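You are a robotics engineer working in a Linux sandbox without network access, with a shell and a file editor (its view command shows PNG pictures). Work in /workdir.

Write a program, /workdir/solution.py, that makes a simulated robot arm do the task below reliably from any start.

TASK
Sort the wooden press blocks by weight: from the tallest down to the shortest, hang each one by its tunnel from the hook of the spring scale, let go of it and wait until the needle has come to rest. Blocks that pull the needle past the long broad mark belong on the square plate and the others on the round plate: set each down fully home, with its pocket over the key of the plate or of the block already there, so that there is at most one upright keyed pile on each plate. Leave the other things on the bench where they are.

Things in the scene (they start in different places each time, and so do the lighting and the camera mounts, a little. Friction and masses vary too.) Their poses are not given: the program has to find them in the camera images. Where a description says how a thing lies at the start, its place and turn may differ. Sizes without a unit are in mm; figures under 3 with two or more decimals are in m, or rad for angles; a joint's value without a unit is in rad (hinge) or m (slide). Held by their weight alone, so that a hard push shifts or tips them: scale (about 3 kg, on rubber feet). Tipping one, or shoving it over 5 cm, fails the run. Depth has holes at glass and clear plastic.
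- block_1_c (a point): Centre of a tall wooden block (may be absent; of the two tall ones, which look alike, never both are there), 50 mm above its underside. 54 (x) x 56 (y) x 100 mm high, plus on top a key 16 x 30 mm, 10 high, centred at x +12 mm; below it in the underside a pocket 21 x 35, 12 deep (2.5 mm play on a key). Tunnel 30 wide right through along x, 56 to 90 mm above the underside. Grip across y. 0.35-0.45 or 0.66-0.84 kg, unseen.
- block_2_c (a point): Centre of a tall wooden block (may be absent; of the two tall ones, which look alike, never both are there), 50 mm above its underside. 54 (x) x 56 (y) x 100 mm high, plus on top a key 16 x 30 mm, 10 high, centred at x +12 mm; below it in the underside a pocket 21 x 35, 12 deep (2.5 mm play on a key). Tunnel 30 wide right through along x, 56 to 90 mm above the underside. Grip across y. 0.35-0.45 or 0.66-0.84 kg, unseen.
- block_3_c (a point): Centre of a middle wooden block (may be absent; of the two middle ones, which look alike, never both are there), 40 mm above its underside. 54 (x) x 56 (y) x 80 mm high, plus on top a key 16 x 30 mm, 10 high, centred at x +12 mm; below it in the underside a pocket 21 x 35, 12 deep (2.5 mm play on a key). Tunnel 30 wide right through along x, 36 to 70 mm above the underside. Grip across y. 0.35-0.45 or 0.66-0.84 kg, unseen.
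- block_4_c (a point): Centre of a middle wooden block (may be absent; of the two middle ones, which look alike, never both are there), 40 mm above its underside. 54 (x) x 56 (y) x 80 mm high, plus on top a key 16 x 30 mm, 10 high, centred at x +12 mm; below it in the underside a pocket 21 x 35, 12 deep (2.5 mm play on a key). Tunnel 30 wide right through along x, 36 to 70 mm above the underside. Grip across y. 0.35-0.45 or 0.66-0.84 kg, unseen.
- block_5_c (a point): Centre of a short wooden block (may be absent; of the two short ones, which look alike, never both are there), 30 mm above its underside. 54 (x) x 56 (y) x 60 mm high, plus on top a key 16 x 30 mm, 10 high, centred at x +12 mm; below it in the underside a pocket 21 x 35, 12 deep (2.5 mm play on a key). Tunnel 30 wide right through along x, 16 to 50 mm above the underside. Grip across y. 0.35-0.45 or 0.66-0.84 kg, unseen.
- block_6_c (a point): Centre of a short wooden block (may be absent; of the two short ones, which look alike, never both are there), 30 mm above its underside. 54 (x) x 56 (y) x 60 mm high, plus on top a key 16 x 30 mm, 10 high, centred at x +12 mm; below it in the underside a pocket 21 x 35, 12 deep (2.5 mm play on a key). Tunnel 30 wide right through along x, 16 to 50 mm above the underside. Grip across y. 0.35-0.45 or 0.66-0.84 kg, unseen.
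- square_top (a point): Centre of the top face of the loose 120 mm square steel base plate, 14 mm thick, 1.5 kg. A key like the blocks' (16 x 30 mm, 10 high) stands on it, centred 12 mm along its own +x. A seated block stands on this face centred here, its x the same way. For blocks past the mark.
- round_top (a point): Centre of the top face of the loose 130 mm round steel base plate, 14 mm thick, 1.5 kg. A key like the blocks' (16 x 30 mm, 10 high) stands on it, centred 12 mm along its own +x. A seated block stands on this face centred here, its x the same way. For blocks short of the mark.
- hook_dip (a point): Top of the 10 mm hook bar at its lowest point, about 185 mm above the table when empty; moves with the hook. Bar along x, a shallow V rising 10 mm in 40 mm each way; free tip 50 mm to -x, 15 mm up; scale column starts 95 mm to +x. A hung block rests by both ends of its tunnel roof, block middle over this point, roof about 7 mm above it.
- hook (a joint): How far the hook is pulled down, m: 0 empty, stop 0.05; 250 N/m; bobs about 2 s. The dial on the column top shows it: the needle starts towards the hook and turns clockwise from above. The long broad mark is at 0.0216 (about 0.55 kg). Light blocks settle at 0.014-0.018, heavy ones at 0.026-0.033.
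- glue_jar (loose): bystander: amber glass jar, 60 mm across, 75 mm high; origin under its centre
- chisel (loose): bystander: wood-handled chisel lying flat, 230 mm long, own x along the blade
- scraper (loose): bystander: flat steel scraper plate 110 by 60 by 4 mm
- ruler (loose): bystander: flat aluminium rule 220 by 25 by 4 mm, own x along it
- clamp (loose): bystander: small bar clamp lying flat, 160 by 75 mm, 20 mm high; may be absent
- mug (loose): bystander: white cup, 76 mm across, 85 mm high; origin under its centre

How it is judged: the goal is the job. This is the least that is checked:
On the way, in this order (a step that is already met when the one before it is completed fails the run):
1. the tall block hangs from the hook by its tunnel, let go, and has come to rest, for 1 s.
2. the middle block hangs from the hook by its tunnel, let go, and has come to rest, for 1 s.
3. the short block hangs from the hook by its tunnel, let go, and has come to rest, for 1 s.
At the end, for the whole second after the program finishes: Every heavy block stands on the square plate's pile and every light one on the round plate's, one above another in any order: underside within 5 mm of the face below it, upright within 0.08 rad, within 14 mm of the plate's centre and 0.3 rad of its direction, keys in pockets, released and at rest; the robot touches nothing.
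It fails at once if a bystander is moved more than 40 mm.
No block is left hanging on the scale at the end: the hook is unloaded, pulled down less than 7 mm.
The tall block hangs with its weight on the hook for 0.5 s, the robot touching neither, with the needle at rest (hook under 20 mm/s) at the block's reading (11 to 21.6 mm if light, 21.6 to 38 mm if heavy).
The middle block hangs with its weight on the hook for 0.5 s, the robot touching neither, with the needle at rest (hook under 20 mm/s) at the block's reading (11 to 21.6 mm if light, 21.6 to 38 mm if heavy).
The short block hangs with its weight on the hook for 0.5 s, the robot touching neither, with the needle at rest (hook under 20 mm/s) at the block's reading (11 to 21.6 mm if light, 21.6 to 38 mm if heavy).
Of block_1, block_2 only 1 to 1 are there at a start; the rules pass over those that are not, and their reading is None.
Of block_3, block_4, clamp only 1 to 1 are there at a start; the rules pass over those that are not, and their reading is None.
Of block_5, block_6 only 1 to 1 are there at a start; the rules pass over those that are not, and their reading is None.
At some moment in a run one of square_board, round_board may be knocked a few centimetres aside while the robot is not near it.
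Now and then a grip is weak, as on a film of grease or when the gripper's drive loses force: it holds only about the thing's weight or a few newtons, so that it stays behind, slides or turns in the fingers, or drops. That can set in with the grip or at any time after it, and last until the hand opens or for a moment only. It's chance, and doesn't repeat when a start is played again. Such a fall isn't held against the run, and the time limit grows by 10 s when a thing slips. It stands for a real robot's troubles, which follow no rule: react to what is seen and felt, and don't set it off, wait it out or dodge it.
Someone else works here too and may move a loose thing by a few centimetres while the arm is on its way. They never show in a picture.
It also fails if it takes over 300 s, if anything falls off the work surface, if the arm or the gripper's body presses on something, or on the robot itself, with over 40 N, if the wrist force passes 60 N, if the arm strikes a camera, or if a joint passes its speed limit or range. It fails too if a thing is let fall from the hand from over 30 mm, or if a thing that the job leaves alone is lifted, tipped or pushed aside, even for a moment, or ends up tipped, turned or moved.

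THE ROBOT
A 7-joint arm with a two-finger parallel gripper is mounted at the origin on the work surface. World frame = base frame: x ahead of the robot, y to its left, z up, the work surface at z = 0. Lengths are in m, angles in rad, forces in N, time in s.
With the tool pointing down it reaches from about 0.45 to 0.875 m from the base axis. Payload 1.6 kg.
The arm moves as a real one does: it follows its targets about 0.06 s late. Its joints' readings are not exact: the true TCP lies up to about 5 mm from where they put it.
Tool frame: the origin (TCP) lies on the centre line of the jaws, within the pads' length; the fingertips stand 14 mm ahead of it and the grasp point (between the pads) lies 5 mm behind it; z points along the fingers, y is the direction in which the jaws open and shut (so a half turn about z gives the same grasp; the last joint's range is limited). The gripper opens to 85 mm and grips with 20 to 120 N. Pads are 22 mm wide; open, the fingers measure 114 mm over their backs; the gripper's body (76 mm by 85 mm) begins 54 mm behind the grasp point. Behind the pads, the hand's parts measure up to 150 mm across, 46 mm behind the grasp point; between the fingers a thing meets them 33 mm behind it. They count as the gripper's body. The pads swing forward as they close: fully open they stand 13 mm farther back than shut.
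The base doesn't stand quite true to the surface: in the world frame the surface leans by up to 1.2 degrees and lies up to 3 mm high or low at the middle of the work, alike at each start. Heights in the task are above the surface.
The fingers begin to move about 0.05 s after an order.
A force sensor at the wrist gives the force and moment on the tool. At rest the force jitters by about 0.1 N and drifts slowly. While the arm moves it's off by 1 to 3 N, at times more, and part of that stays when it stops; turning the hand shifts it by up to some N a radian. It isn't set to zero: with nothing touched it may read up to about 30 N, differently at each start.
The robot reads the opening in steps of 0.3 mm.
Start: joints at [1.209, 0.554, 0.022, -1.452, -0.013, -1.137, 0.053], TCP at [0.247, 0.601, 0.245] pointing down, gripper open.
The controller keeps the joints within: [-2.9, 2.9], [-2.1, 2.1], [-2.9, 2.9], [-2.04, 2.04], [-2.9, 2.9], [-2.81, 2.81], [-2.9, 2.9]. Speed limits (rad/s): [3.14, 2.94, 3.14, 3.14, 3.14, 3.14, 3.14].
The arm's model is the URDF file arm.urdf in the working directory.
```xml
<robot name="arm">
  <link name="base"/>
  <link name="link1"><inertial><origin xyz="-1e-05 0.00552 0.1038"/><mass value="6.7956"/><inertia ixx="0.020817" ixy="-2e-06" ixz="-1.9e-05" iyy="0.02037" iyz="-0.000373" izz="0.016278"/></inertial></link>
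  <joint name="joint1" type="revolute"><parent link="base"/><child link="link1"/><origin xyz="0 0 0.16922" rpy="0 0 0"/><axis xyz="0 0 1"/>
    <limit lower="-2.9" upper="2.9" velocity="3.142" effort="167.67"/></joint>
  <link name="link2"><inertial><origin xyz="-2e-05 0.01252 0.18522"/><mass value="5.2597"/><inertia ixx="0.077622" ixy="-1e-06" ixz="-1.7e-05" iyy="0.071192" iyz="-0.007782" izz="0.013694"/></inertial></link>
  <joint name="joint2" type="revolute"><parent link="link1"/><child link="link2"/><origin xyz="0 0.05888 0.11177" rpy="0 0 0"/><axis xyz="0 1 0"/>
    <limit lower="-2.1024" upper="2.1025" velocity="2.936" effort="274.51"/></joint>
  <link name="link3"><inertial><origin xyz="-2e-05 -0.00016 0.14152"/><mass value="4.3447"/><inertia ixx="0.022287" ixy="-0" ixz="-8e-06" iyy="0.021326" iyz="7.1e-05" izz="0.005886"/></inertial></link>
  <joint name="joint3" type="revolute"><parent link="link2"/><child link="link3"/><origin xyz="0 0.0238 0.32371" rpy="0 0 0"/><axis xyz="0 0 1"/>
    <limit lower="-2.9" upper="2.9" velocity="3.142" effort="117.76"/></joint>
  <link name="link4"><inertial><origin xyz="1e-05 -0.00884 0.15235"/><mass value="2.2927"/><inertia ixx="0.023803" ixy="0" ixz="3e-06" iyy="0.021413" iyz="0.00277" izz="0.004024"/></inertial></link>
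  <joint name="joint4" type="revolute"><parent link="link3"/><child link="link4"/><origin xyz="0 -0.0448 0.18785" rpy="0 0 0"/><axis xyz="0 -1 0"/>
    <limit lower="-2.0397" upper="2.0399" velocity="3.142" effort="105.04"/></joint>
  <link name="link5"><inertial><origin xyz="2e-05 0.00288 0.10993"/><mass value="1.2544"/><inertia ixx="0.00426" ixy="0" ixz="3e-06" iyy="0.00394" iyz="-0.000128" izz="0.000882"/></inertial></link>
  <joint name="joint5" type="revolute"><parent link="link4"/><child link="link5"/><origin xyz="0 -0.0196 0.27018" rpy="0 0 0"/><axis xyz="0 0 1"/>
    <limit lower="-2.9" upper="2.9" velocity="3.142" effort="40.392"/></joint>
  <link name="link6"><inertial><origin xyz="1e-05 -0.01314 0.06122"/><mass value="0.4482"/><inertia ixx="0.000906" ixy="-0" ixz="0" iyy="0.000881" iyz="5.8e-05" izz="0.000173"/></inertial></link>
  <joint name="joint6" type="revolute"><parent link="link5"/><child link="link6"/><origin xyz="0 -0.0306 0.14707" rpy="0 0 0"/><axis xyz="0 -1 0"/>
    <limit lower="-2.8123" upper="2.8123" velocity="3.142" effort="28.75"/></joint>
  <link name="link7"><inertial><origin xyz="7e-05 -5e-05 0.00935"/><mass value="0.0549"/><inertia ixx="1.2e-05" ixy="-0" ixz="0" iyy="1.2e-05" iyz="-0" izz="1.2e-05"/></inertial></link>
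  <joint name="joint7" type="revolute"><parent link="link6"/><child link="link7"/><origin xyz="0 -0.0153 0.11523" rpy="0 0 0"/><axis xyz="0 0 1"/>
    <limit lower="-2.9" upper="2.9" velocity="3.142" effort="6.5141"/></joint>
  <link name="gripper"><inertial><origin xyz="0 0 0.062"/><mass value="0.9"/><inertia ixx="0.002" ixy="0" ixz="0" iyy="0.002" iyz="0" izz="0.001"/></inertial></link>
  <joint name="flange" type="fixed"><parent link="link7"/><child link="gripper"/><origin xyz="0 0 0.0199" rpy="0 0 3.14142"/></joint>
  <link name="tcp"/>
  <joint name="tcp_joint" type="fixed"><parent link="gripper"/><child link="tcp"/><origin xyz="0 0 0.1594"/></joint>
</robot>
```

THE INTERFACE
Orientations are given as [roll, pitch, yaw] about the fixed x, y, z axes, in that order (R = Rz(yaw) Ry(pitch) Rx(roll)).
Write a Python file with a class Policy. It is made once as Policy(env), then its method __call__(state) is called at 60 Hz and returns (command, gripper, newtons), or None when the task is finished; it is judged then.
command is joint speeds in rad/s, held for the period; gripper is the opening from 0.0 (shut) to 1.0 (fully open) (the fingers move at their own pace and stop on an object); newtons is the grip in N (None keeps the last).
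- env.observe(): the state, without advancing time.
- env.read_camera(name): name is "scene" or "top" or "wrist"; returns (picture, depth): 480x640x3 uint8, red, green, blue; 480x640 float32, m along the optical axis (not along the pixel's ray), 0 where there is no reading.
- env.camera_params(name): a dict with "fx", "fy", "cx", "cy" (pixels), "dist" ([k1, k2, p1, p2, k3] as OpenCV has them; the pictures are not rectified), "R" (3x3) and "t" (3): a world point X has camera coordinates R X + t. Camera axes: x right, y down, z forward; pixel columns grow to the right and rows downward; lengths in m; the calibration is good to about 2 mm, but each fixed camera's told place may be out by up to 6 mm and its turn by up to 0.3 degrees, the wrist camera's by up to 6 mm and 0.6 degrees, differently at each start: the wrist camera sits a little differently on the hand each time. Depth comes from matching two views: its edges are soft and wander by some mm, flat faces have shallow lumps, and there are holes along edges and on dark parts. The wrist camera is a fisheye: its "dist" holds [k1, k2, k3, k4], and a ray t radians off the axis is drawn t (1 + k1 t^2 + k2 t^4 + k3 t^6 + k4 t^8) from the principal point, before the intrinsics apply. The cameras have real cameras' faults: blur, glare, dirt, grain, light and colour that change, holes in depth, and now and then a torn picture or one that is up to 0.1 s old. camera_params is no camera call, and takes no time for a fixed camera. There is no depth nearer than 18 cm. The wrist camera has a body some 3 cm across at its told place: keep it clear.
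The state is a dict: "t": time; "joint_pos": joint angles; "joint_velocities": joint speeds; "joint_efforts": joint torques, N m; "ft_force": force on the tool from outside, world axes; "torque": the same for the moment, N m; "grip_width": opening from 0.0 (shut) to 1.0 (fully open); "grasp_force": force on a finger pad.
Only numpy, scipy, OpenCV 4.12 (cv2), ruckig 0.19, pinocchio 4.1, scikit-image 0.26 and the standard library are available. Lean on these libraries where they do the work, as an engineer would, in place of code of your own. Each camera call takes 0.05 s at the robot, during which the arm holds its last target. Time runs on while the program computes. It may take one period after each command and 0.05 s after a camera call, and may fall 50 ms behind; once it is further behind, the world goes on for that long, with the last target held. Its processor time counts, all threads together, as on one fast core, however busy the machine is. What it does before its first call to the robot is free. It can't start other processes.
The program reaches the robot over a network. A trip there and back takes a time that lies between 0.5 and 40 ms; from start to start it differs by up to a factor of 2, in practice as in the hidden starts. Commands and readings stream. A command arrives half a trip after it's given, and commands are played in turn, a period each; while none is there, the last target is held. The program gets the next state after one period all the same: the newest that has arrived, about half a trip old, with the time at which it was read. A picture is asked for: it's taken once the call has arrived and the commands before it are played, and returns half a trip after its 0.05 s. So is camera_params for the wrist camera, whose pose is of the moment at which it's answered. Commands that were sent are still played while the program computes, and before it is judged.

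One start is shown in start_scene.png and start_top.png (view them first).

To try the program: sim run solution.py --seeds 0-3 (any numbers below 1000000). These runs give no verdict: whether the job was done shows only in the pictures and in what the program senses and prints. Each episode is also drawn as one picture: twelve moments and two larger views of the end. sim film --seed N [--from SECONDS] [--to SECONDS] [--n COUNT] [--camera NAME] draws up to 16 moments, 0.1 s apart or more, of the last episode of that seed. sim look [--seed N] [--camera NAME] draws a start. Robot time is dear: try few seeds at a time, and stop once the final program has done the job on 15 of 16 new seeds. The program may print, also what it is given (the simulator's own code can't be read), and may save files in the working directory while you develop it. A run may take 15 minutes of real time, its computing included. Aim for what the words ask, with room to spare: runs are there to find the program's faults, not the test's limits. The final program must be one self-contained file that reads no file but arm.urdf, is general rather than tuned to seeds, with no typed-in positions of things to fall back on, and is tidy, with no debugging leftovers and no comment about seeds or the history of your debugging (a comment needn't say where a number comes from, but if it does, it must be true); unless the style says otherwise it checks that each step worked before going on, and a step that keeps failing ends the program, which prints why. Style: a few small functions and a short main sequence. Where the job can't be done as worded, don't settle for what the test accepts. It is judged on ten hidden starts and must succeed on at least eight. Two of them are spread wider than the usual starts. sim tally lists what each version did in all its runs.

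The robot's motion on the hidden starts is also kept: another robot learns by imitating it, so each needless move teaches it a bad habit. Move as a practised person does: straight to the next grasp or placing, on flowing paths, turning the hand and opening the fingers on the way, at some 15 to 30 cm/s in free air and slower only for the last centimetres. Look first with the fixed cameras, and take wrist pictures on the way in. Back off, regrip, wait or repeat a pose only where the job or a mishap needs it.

```bash
cd /workdir; ls -la; sim --help; nproc; python3 -V
```

View /workdir/start_scene.png

View /workdir/start_top.png

```text
total 924
drwxr-xr-x  3 agent agent   4096 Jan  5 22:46 .
drwxr-xr-x 23 root  root    4096 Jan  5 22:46 ..
-rw-r--r--  1 agent agent   3477 Jan  1  1970 arm.urdf
drwxr-xr-x  2 agent agent   4096 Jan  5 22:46 pics
-rw-r--r--  1 agent agent 541552 Jan  1  1970 start_scene.png
-rw-r--r--  1 agent agent 383317 Jan  1  1970 start_top.png
usage: sim [-h] {run,look,film,tally} ...

positional arguments:
  {run,look,film,tally}

options:
  -h, --help            show this help message and exit
4
Python 3.13.15
```

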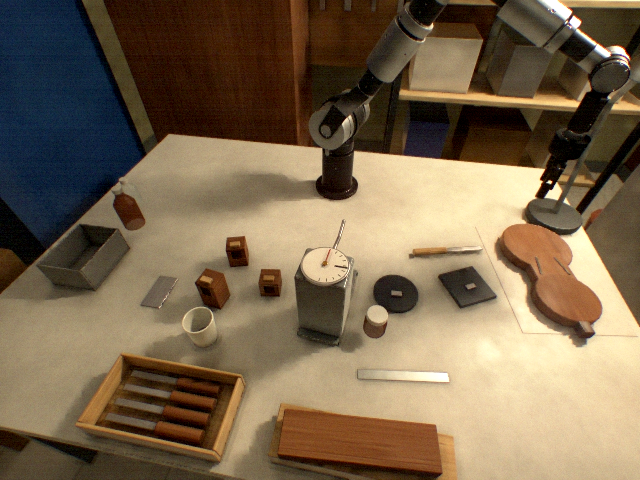

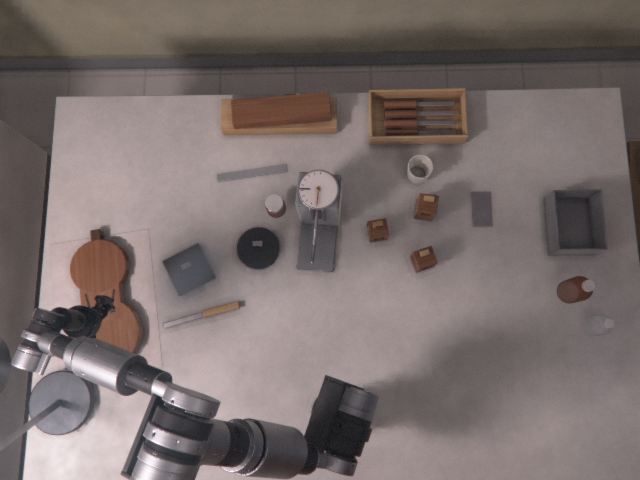

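```bash
cd /workdir; ls -la pics; for c in run look film tally; do sim $c --help; done; sim tally; python3 -c "import matplotlib; print(matplotlib.__version__)"; pip list 2>/dev/null
```

```text
total 8
drwxr-xr-x 2 agent agent 4096 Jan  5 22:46 .
drwxr-xr-x 3 agent agent 4096 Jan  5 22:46 ..
usage: sim run [-h] [--seeds SEEDS] [--film] program

positional arguments:
  program

options:
  -h, --help     show this help message and exit
  --seeds SEEDS
  --film
usage: sim look [-h] [--seed SEED] [--camera CAMERA]

options:
  -h, --help       show this help message and exit
  --seed SEED
  --camera CAMERA
usage: sim film [-h] [--seed SEED] [--from START] [--to STOP] [--n N]
                [--camera CAMERA]

options:
  -h, --help       show this help message and exit
  --seed SEED
  --from START
  --to STOP
  --n N
  --camera CAMERA
usage: sim tally [-h] [program]

positional arguments:
  program

options:
  -h, --help  show this help message and exit
no runs yet
Traceback (most recent call last):
  File "<string>", line 1, in <module>
    import matplotlib; print(matplotlib.__version__)
    ^^^^^^^^^^^^^^^^^
ModuleNotFoundError: No module named 'matplotlib'
```

```bash
cd /workdir; mkdir -p data; cat > cap.py <<'E'
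import numpy as np, pickle, time, os
class Policy:
    def __init__(s, env):
        s.env=env
    def __call__(s, st):
        e=s.env; d={'state':st}
        for c,n in (('top',4),('scene',4),('wrist',1)):
            d[c]=[e.read_camera(c) for _ in range(n)]; d[c+'_p']=e.camera_params(c)
        import hashlib
        h=hashlib.md5(d['top'][0][0].tobytes()).hexdigest()[:6]
        pickle.dump(d,open(f'data/cap_{h}.pkl','wb'))
        print(h, e.observe()['t'])
        return None
E
time sim run cap.py --seeds 0-7; ls data pics
```

```text
seed 0: ran (1.76 s)
  peaks (forces smoothed over 0.04 s; joint_speed as a share of its limit): {'wrist_N': 0.02, 'joint_speed': 0.0}
  printed:
    a2f792 0.4583
seed 1: ran (1.76 s)
  peaks (forces smoothed over 0.04 s; joint_speed as a share of its limit): {'wrist_N': 0.02, 'joint_speed': 0.0}
  printed:
    4722c6 0.4583
seed 2: ran (1.76 s)
  peaks (forces smoothed over 0.04 s; joint_speed as a share of its limit): {'wrist_N': 0.02, 'joint_speed': 0.0}
  printed:
    eb9d7b 0.4583
seed 3: ran (1.76 s)
  peaks (forces smoothed over 0.04 s; joint_speed as a share of its limit): {'wrist_N': 0.02, 'joint_speed': 0.0}
  printed:
    fa7873 0.4583
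seed 4: ran (1.76 s)
  peaks (forces smoothed over 0.04 s; joint_speed as a share of its limit): {'wrist_N': 0.02, 'joint_speed': 0.0}
  printed:
    31524a 0.4583
seed 5: ran (1.76 s)
  peaks (forces smoothed over 0.04 s; joint_speed as a share of its limit): {'wrist_N': 0.02, 'joint_speed': 0.0}
  printed:
    dbef41 0.4583
seed 6: ran (1.76 s)
  peaks (forces smoothed over 0.04 s; joint_speed as a share of its limit): {'wrist_N': 0.02, 'joint_speed': 0.0}
  printed:
    ac5f02 0.4583
seed 7: ran (1.76 s)
  peaks (forces smoothed over 0.04 s; joint_speed as a share of its limit): {'wrist_N': 0.02, 'joint_speed': 0.0}
  printed:
    e3179a 0.4583
8 run
data:
cap_31524a.pkl
cap_4722c6.pkl
cap_a2f792.pkl
cap_ac5f02.pkl
cap_dbef41.pkl
cap_e3179a.pkl
cap_eb9d7b.pkl
cap_fa7873.pkl

pics:

real	0m27.101s
user	0m0.032s
sys	0m0.004s
```

```bash
cd /workdir; i=0; for h in a2f792 4722c6 eb9d7b fa7873 31524a dbef41 ac5f02 e3179a; do mv data/cap_$h.pkl data/s$i.pkl; i=$((i+1)); done
cat > v.py <<'E'
import pickle,numpy as np,cv2
np.set_printoptions(precision=4,suppress=True)
T=[];S=[]
for i in range(8):
    d=pickle.load(open(f'data/s{i}.pkl','rb'))
    if i<2:
        print(d['state'])
        for c in('top','scene','wrist'):
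            p=d[c+'_p'];print(c,p,-np.array(p['R']).T@p['t'])
    T.append(d['top'][0][0]);S.append(d['scene'][0][0])
    if i==0:W=d['wrist'][0][0]
T.append(W);S.append(d['wrist'][0][0])
for n,L in(('T',T),('S',S)):
    cv2.imwrite(f'pics/{n}.png',np.vstack([np.hstack(L[k:k+3]) for k in(0,3,6)])[...,::-1])
E
python3 v.py
```

View /workdir/pics/T.png

View /workdir/pics/S.png

```text
{'t': 0.0, 'joint_pos': array([ 1.2092,  0.5544,  0.0225, -1.4515, -0.0129, -1.1366,  0.0528]), 'joint_velocities': array([-0.002 , -0.001 , -0.0016,  0.0002,  0.0006,  0.0023,  0.0002]), 'joint_efforts': array([  0.7973, -41.2909,  -1.39  ,  14.2306,  -0.5067,  -0.026 ,
         0.013 ]), 'ft_force': array([  6.629 ,  12.8629, -21.5531]), 'torque': array([ 0.3079, -0.3901, -0.1415]), 'grasp_force': 0.0, 'grip_width': 0.9989695550351287}
top {'fx': 604.5, 'fy': 604.5, 'cx': 332.2, 'cy': 239.0, 'dist': array([0.0327, 0.    , 0.    , 0.    , 0.    ]), 'R': array([[-0.0073, -1.    , -0.0002],
       [-0.9788,  0.0072, -0.2045],
       [ 0.2045, -0.0013, -0.9789]]), 't': array([0.0005, 0.4991, 1.7428])} [ 0.1321 -0.0009  1.808 ]
scene {'fx': 329.51111111111106, 'fy': 329.51111111111106, 'cx': 319.5, 'cy': 239.5, 'dist': array([-0.0091,  0.0116,  0.    ,  0.    ,  0.    ]), 'R': array([[-0.1715,  0.9852,  0.0037],
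       [ 0.7594,  0.1346, -0.6366],
       [-0.6276, -0.1064, -0.7712]]), 't': array([ 0.0684, -0.2809,  1.3155])} [1.0507 0.1104 0.8355]
wrist {'fx': 246.508, 'fy': 246.572, 'cx': 308.144, 'cy': 253.012, 'dist': array([-0.0236,  0.0032, -0.0016, -0.0001]), 'R': array([[ 0.9253, -0.3793,  0.001 ],
       [-0.3664, -0.8931,  0.2612],
       [-0.0982, -0.242 , -0.9653]]), 't': array([0.0204, 0.5937, 0.5464])} [0.2523 0.6702 0.3724]
{'t': 0.0, 'joint_pos': array([ 1.2092,  0.5544,  0.0225, -1.4515, -0.0129, -1.1366,  0.0528]), 'joint_velocities': array([-0.0017, -0.0003,  0.0021,  0.0019,  0.0008,  0.0008,  0.0008]), 'joint_efforts': array([  0.7992, -41.2768,  -1.3832,  14.2474,  -0.4942,  -0.0206,
         0.0128]), 'ft_force': array([  1.9492, -12.1756,  -5.5554]), 'torque': array([-0.1281,  0.0337, -0.1481]), 'grasp_force': 0.0, 'grip_width': 0.9989695550351287}
top {'fx': 604.5, 'fy': 604.5, 'cx': 332.2, 'cy': 239.0, 'dist': array([0.0327, 0.    , 0.    , 0.    , 0.    ]), 'R': array([[-0.0201, -0.9998, -0.0058],
       [-0.9778,  0.0208, -0.2086],
       [ 0.2087,  0.0015, -0.978 ]]), 't': array([0.0222, 0.4922, 1.7654])} [0.1133 0.0093 1.8294]
scene {'fx': 329.51111111111106, 'fy': 329.51111111111106, 'cx': 319.5, 'cy': 239.5, 'dist': array([-0.0091,  0.0116,  0.    ,  0.    ,  0.    ]), 'R': array([[-0.1215,  0.9926,  0.0038],
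       [ 0.7514,  0.0945, -0.653 ],
       [-0.6485, -0.0765, -0.7573]]), 't': array([ 0.0391, -0.2791,  1.2954])} [1.0546 0.0867 0.7987]
wrist {'fx': 246.508, 'fy': 246.572, 'cx': 308.144, 'cy': 253.012, 'dist': array([-0.0236,  0.0032, -0.0016, -0.0001]), 'R': array([[ 0.9253, -0.3793,  0.001 ],
       [-0.3664, -0.8931,  0.2612],
       [-0.0982, -0.242 , -0.9653]]), 't': array([0.0204, 0.5937, 0.5465])} [0.2523 0.6702 0.3724]
```

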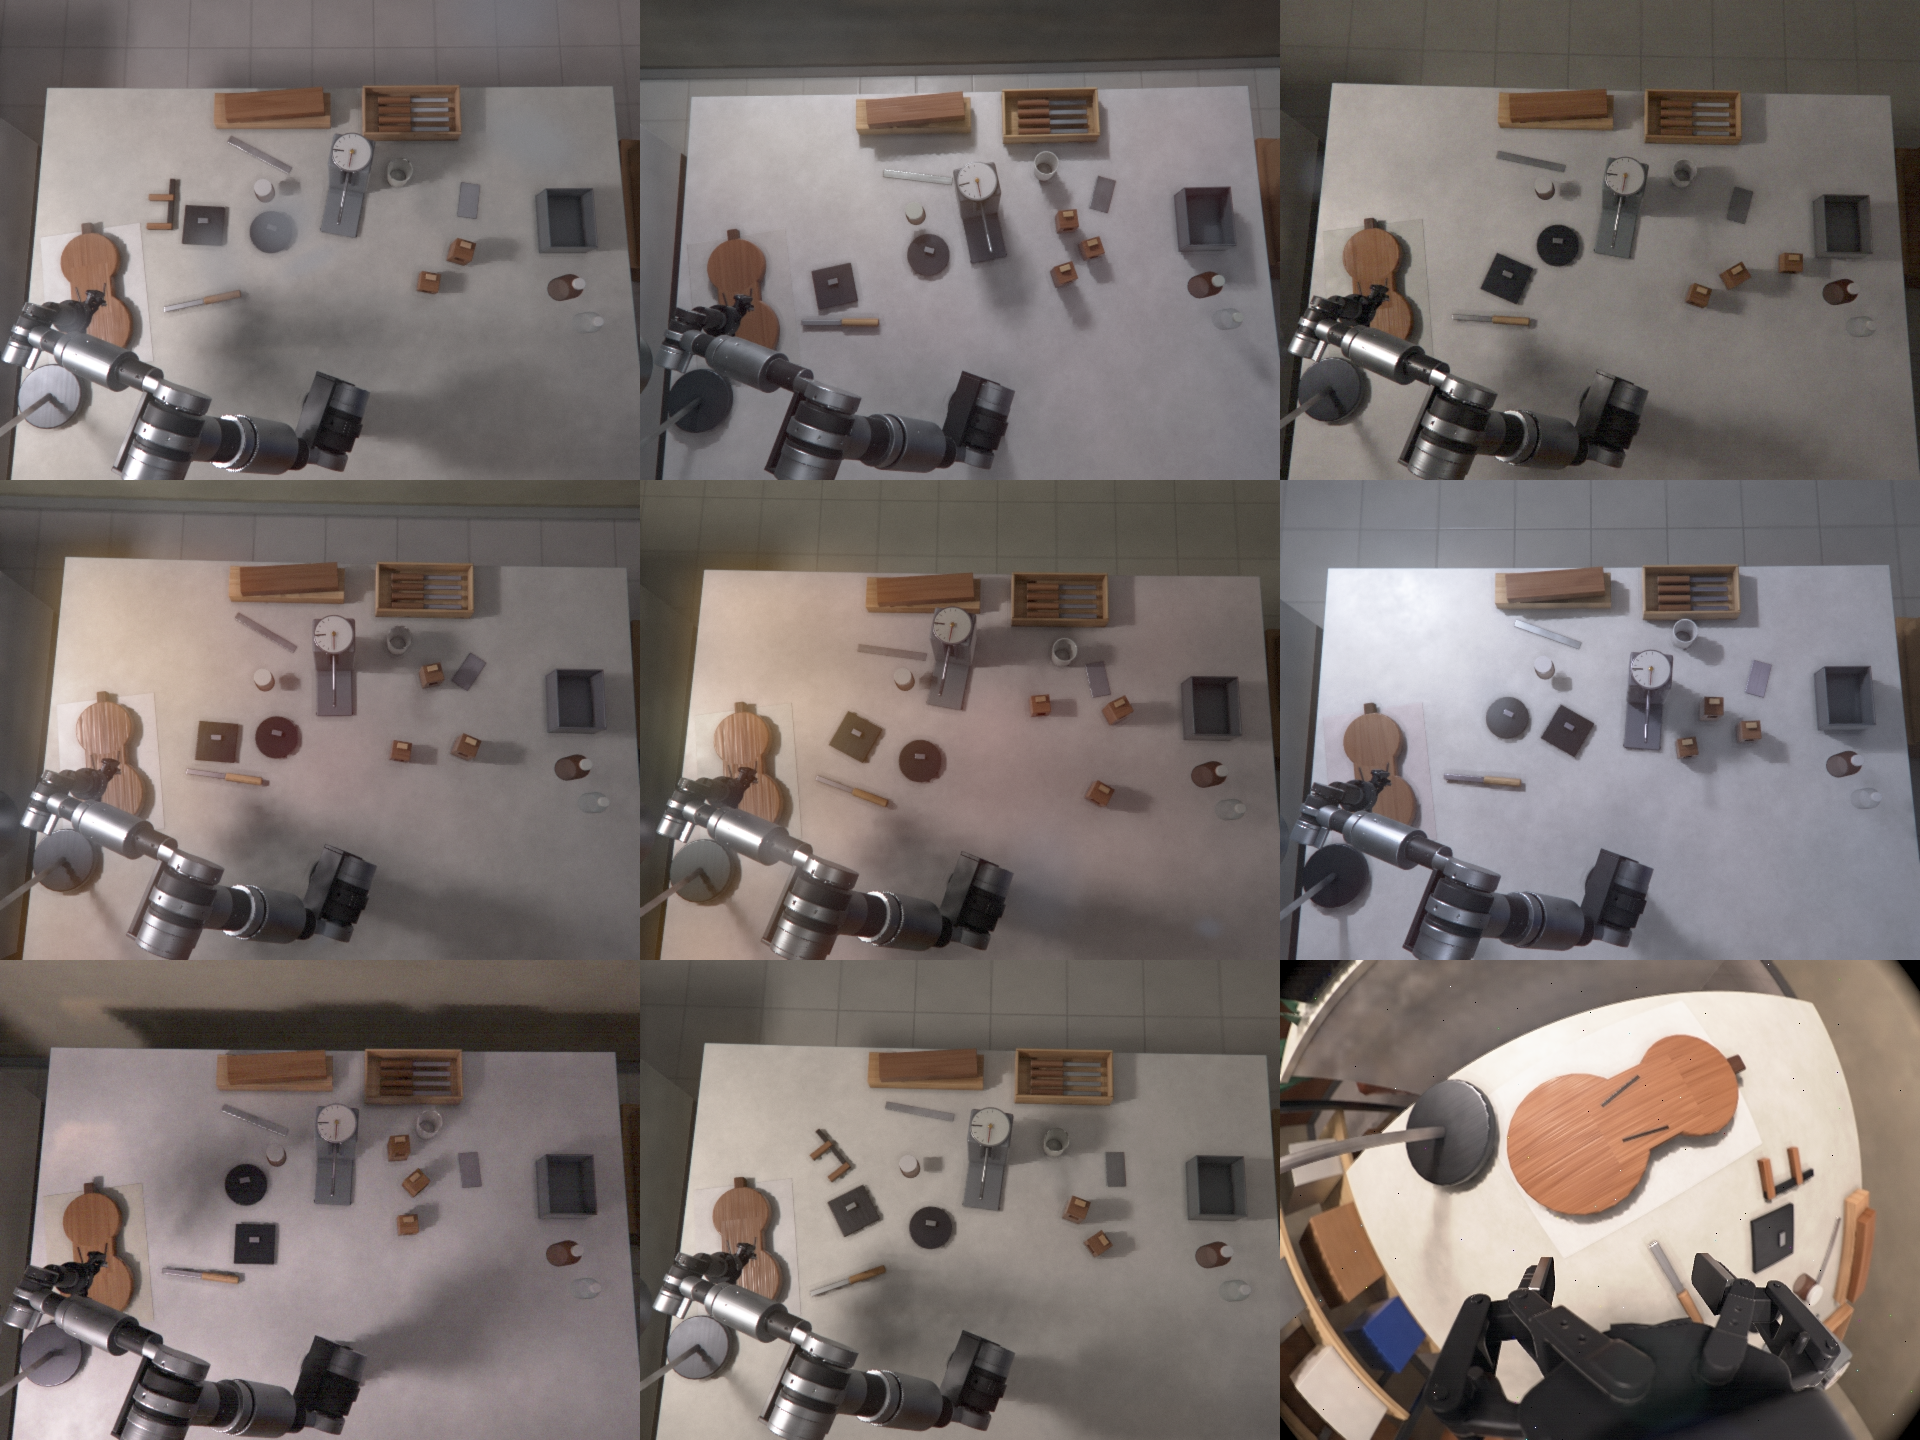

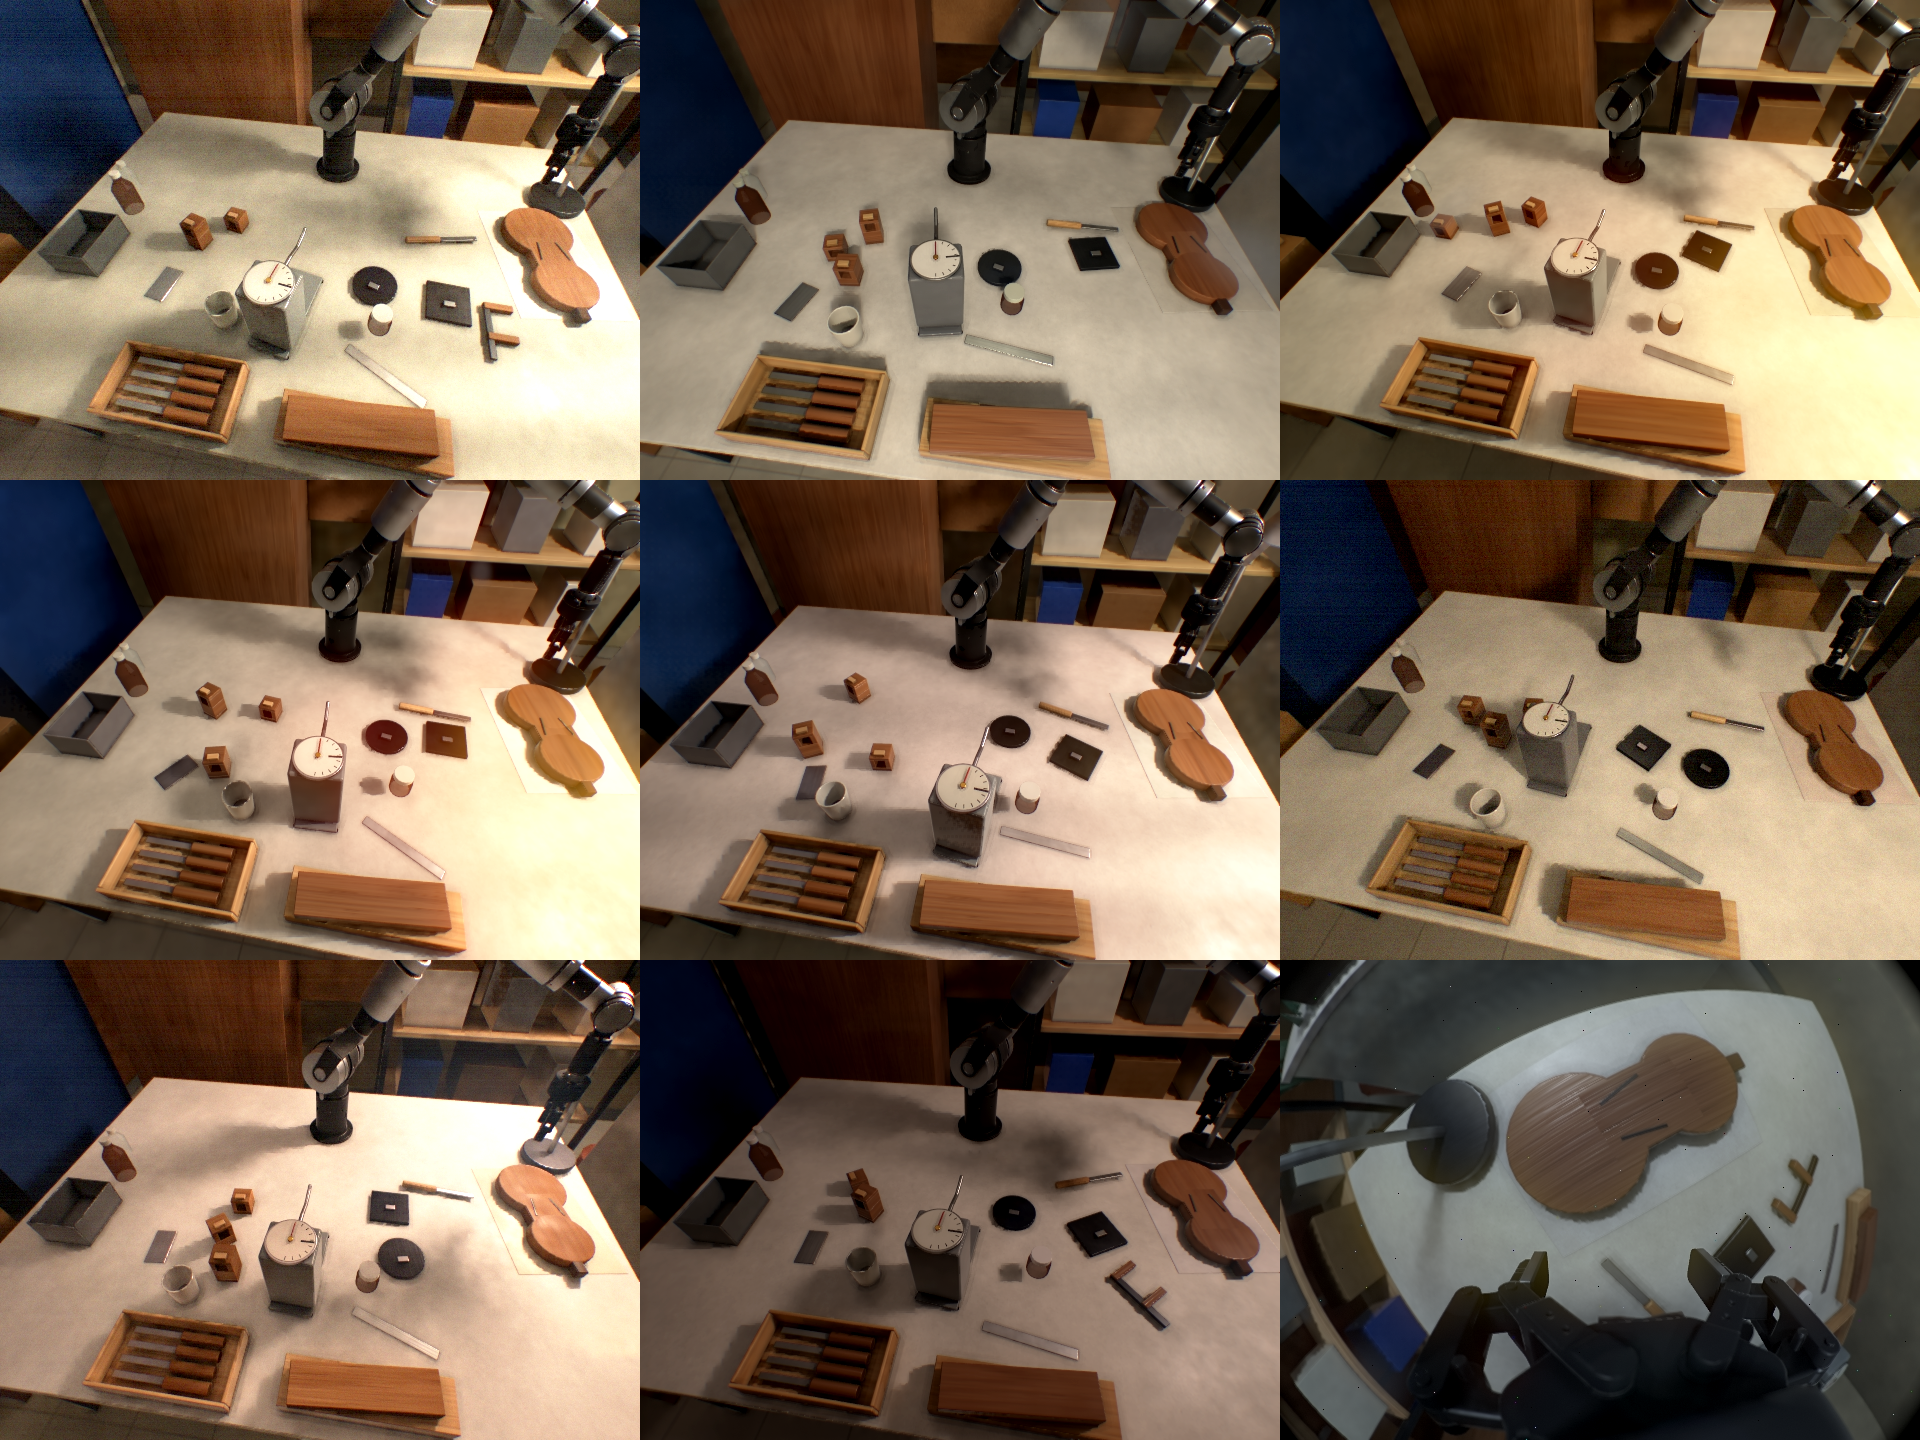

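```bash
cd /workdir; cat > u.py <<'E'
import pickle,numpy as np,cv2
np.set_printoptions(precision=4,suppress=True,linewidth=160)
def rays(p):
    K=np.array([[p['fx'],0,p['cx']],[0,p['fy'],p['cy']],[0,0,1]])
    uv=np.mgrid[0:480,0:640][::-1].reshape(2,-1).T.astype(np.float64)[:,None]
    f=cv2.fisheye.undistortPoints if len(p['dist'])==4 else cv2.undistortPoints
    xy=f(np.ascontiguousarray(uv),K,np.array(p['dist'])).reshape(480,640,2)
    return np.dstack([xy,np.ones((480,640))])
def cloud(dep,p): return (rays(p)*dep[...,None]-p['t'])@p['R']
def load(i): return pickle.load(open(f'data/s{i}.pkl','rb'))
def plane(P):
    m=(abs(P[:,2])<.04)&(P[:,0]>.3)&(P[:,0]<.9)&(abs(P[:,1])<.55);P=P[m];A=np.c_[P[:,0]-.6,P[:,1],np.ones(len(P))];k=np.ones(len(P),bool)
    for t in(.015,.008,.005,.004):
        c=np.linalg.lstsq(A[k],P[k,2],rcond=None)[0];r=P[:,2]-A@c;k=abs(r)<t
    return c,r[abs(r)<.012].std()
E
cat > v.py <<'E'
from u import *
rows=[]
for i in range(8):
    d=load(i);row=[]
    for c in('top','scene','wrist'):
        D=np.array([x[1] for x in d[c]]);n=(D>0).sum(0);dep=D.sum(0)/np.maximum(n,1)
        P=cloud(dep,d[c+'_p']);pl,s=plane(P[dep>0]);print(i,c,pl,s,plane(cloud(D[0],d[c+'_p'])[D[0]>0])[1])
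        h=P[...,2]-(pl[0]*(P[...,0]-.6)+pl[1]*P[...,1]+pl[2])
        im=cv2.applyColorMap(np.clip((h+.01)/.13*255,0,255).astype(np.uint8),cv2.COLORMAP_TURBO);im[dep==0]=0
        rgb=np.mean([x[0] for x in d[c]],0).astype(np.uint8)[...,::-1]
        if c=='top': sl=np.s_[120:330,150:550]
        else: sl=np.s_[170:380,120:520]
        if c!='wrist' and i in(1,2): rows.append(cv2.resize(np.hstack([im[sl],rgb[sl]]),None,fx=2.3,fy=2.3,interpolation=cv2.INTER_NEAREST))
cv2.imwrite('pics/a.png',np.vstack(rows))
E
python3 v.py
```

View /workdir/pics/a.png

```text
0 top [0.0178 0.0035 0.0087] 0.004769725455165662 0.005665693366953912
0 scene [0.0151 0.0044 0.0095] 0.0028653046593322654 0.0032721727976379256
0 wrist [ 0.0076  0.0003 -0.0054] 0.0024879658399606457 0.0024879658399606457
1 top [0.0156 0.0051 0.013 ] 0.0050166374002701235 0.00569952483759591
1 scene [0.02   0.0015 0.0011] 0.002568391153439274 0.00296328900606152
1 wrist [ 0.0124 -0.0027 -0.0008] 0.001713973382388779 0.001713973382388779
2 top [0.0214 0.0018 0.0119] 0.004725356890788071 0.005697655646531862
2 scene [ 0.0184  0.0043 -0.0027] 0.002642878091148244 0.0030349856729939948
2 wrist [ 0.0203 -0.0025  0.002 ] 0.001375820972277624 0.001375820972277624
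3 top [ 0.0178 -0.0025  0.0062] 0.004853275574048852 0.0057781497436920435
3 scene [ 0.0214 -0.0014  0.0028] 0.002646411493349189 0.0030733152494405794
3 wrist [ 0.0105 -0.0022 -0.0001] 0.0015763757596423732 0.0015763757596423732
4 top [0.0199 0.0025 0.0001] 0.004768039479423323 0.0056987287926940884
4 scene [ 0.0152 -0.0001  0.0105] 0.002710467230626818 0.003081992143851403
4 wrist [ 0.0126 -0.0042 -0.0052] 0.0017157485167941966 0.0017157485167941966
5 top [0.0184 0.0008 0.008 ] 0.005064113430115569 0.005764159632263066
5 scene [ 0.018  -0.0031  0.0037] 0.0026456228886460164 0.0030478577670584508
5 wrist [ 0.0165 -0.0022 -0.0068] 0.0015781566423112973 0.0015781566423112973
6 top [ 0.0187 -0.0021  0.0084] 0.004772868775022261 0.005673409841436375
6 scene [0.0223 0.0023 0.0089] 0.002672522567115148 0.00306564501158111
6 wrist [ 0.0116 -0.0033  0.0013] 0.0014909054951209135 0.0014909054951209135
7 top [0.0239 0.0013 0.0085] 0.004674887389728605 0.005624071996503771
7 scene [0.0166 0.0016 0.0051] 0.0027293537399818977 0.0030495177325706806
7 wrist [ 0.0156 -0.0069  0.0048] 0.0020836129841650167 0.0020836129841650167
```

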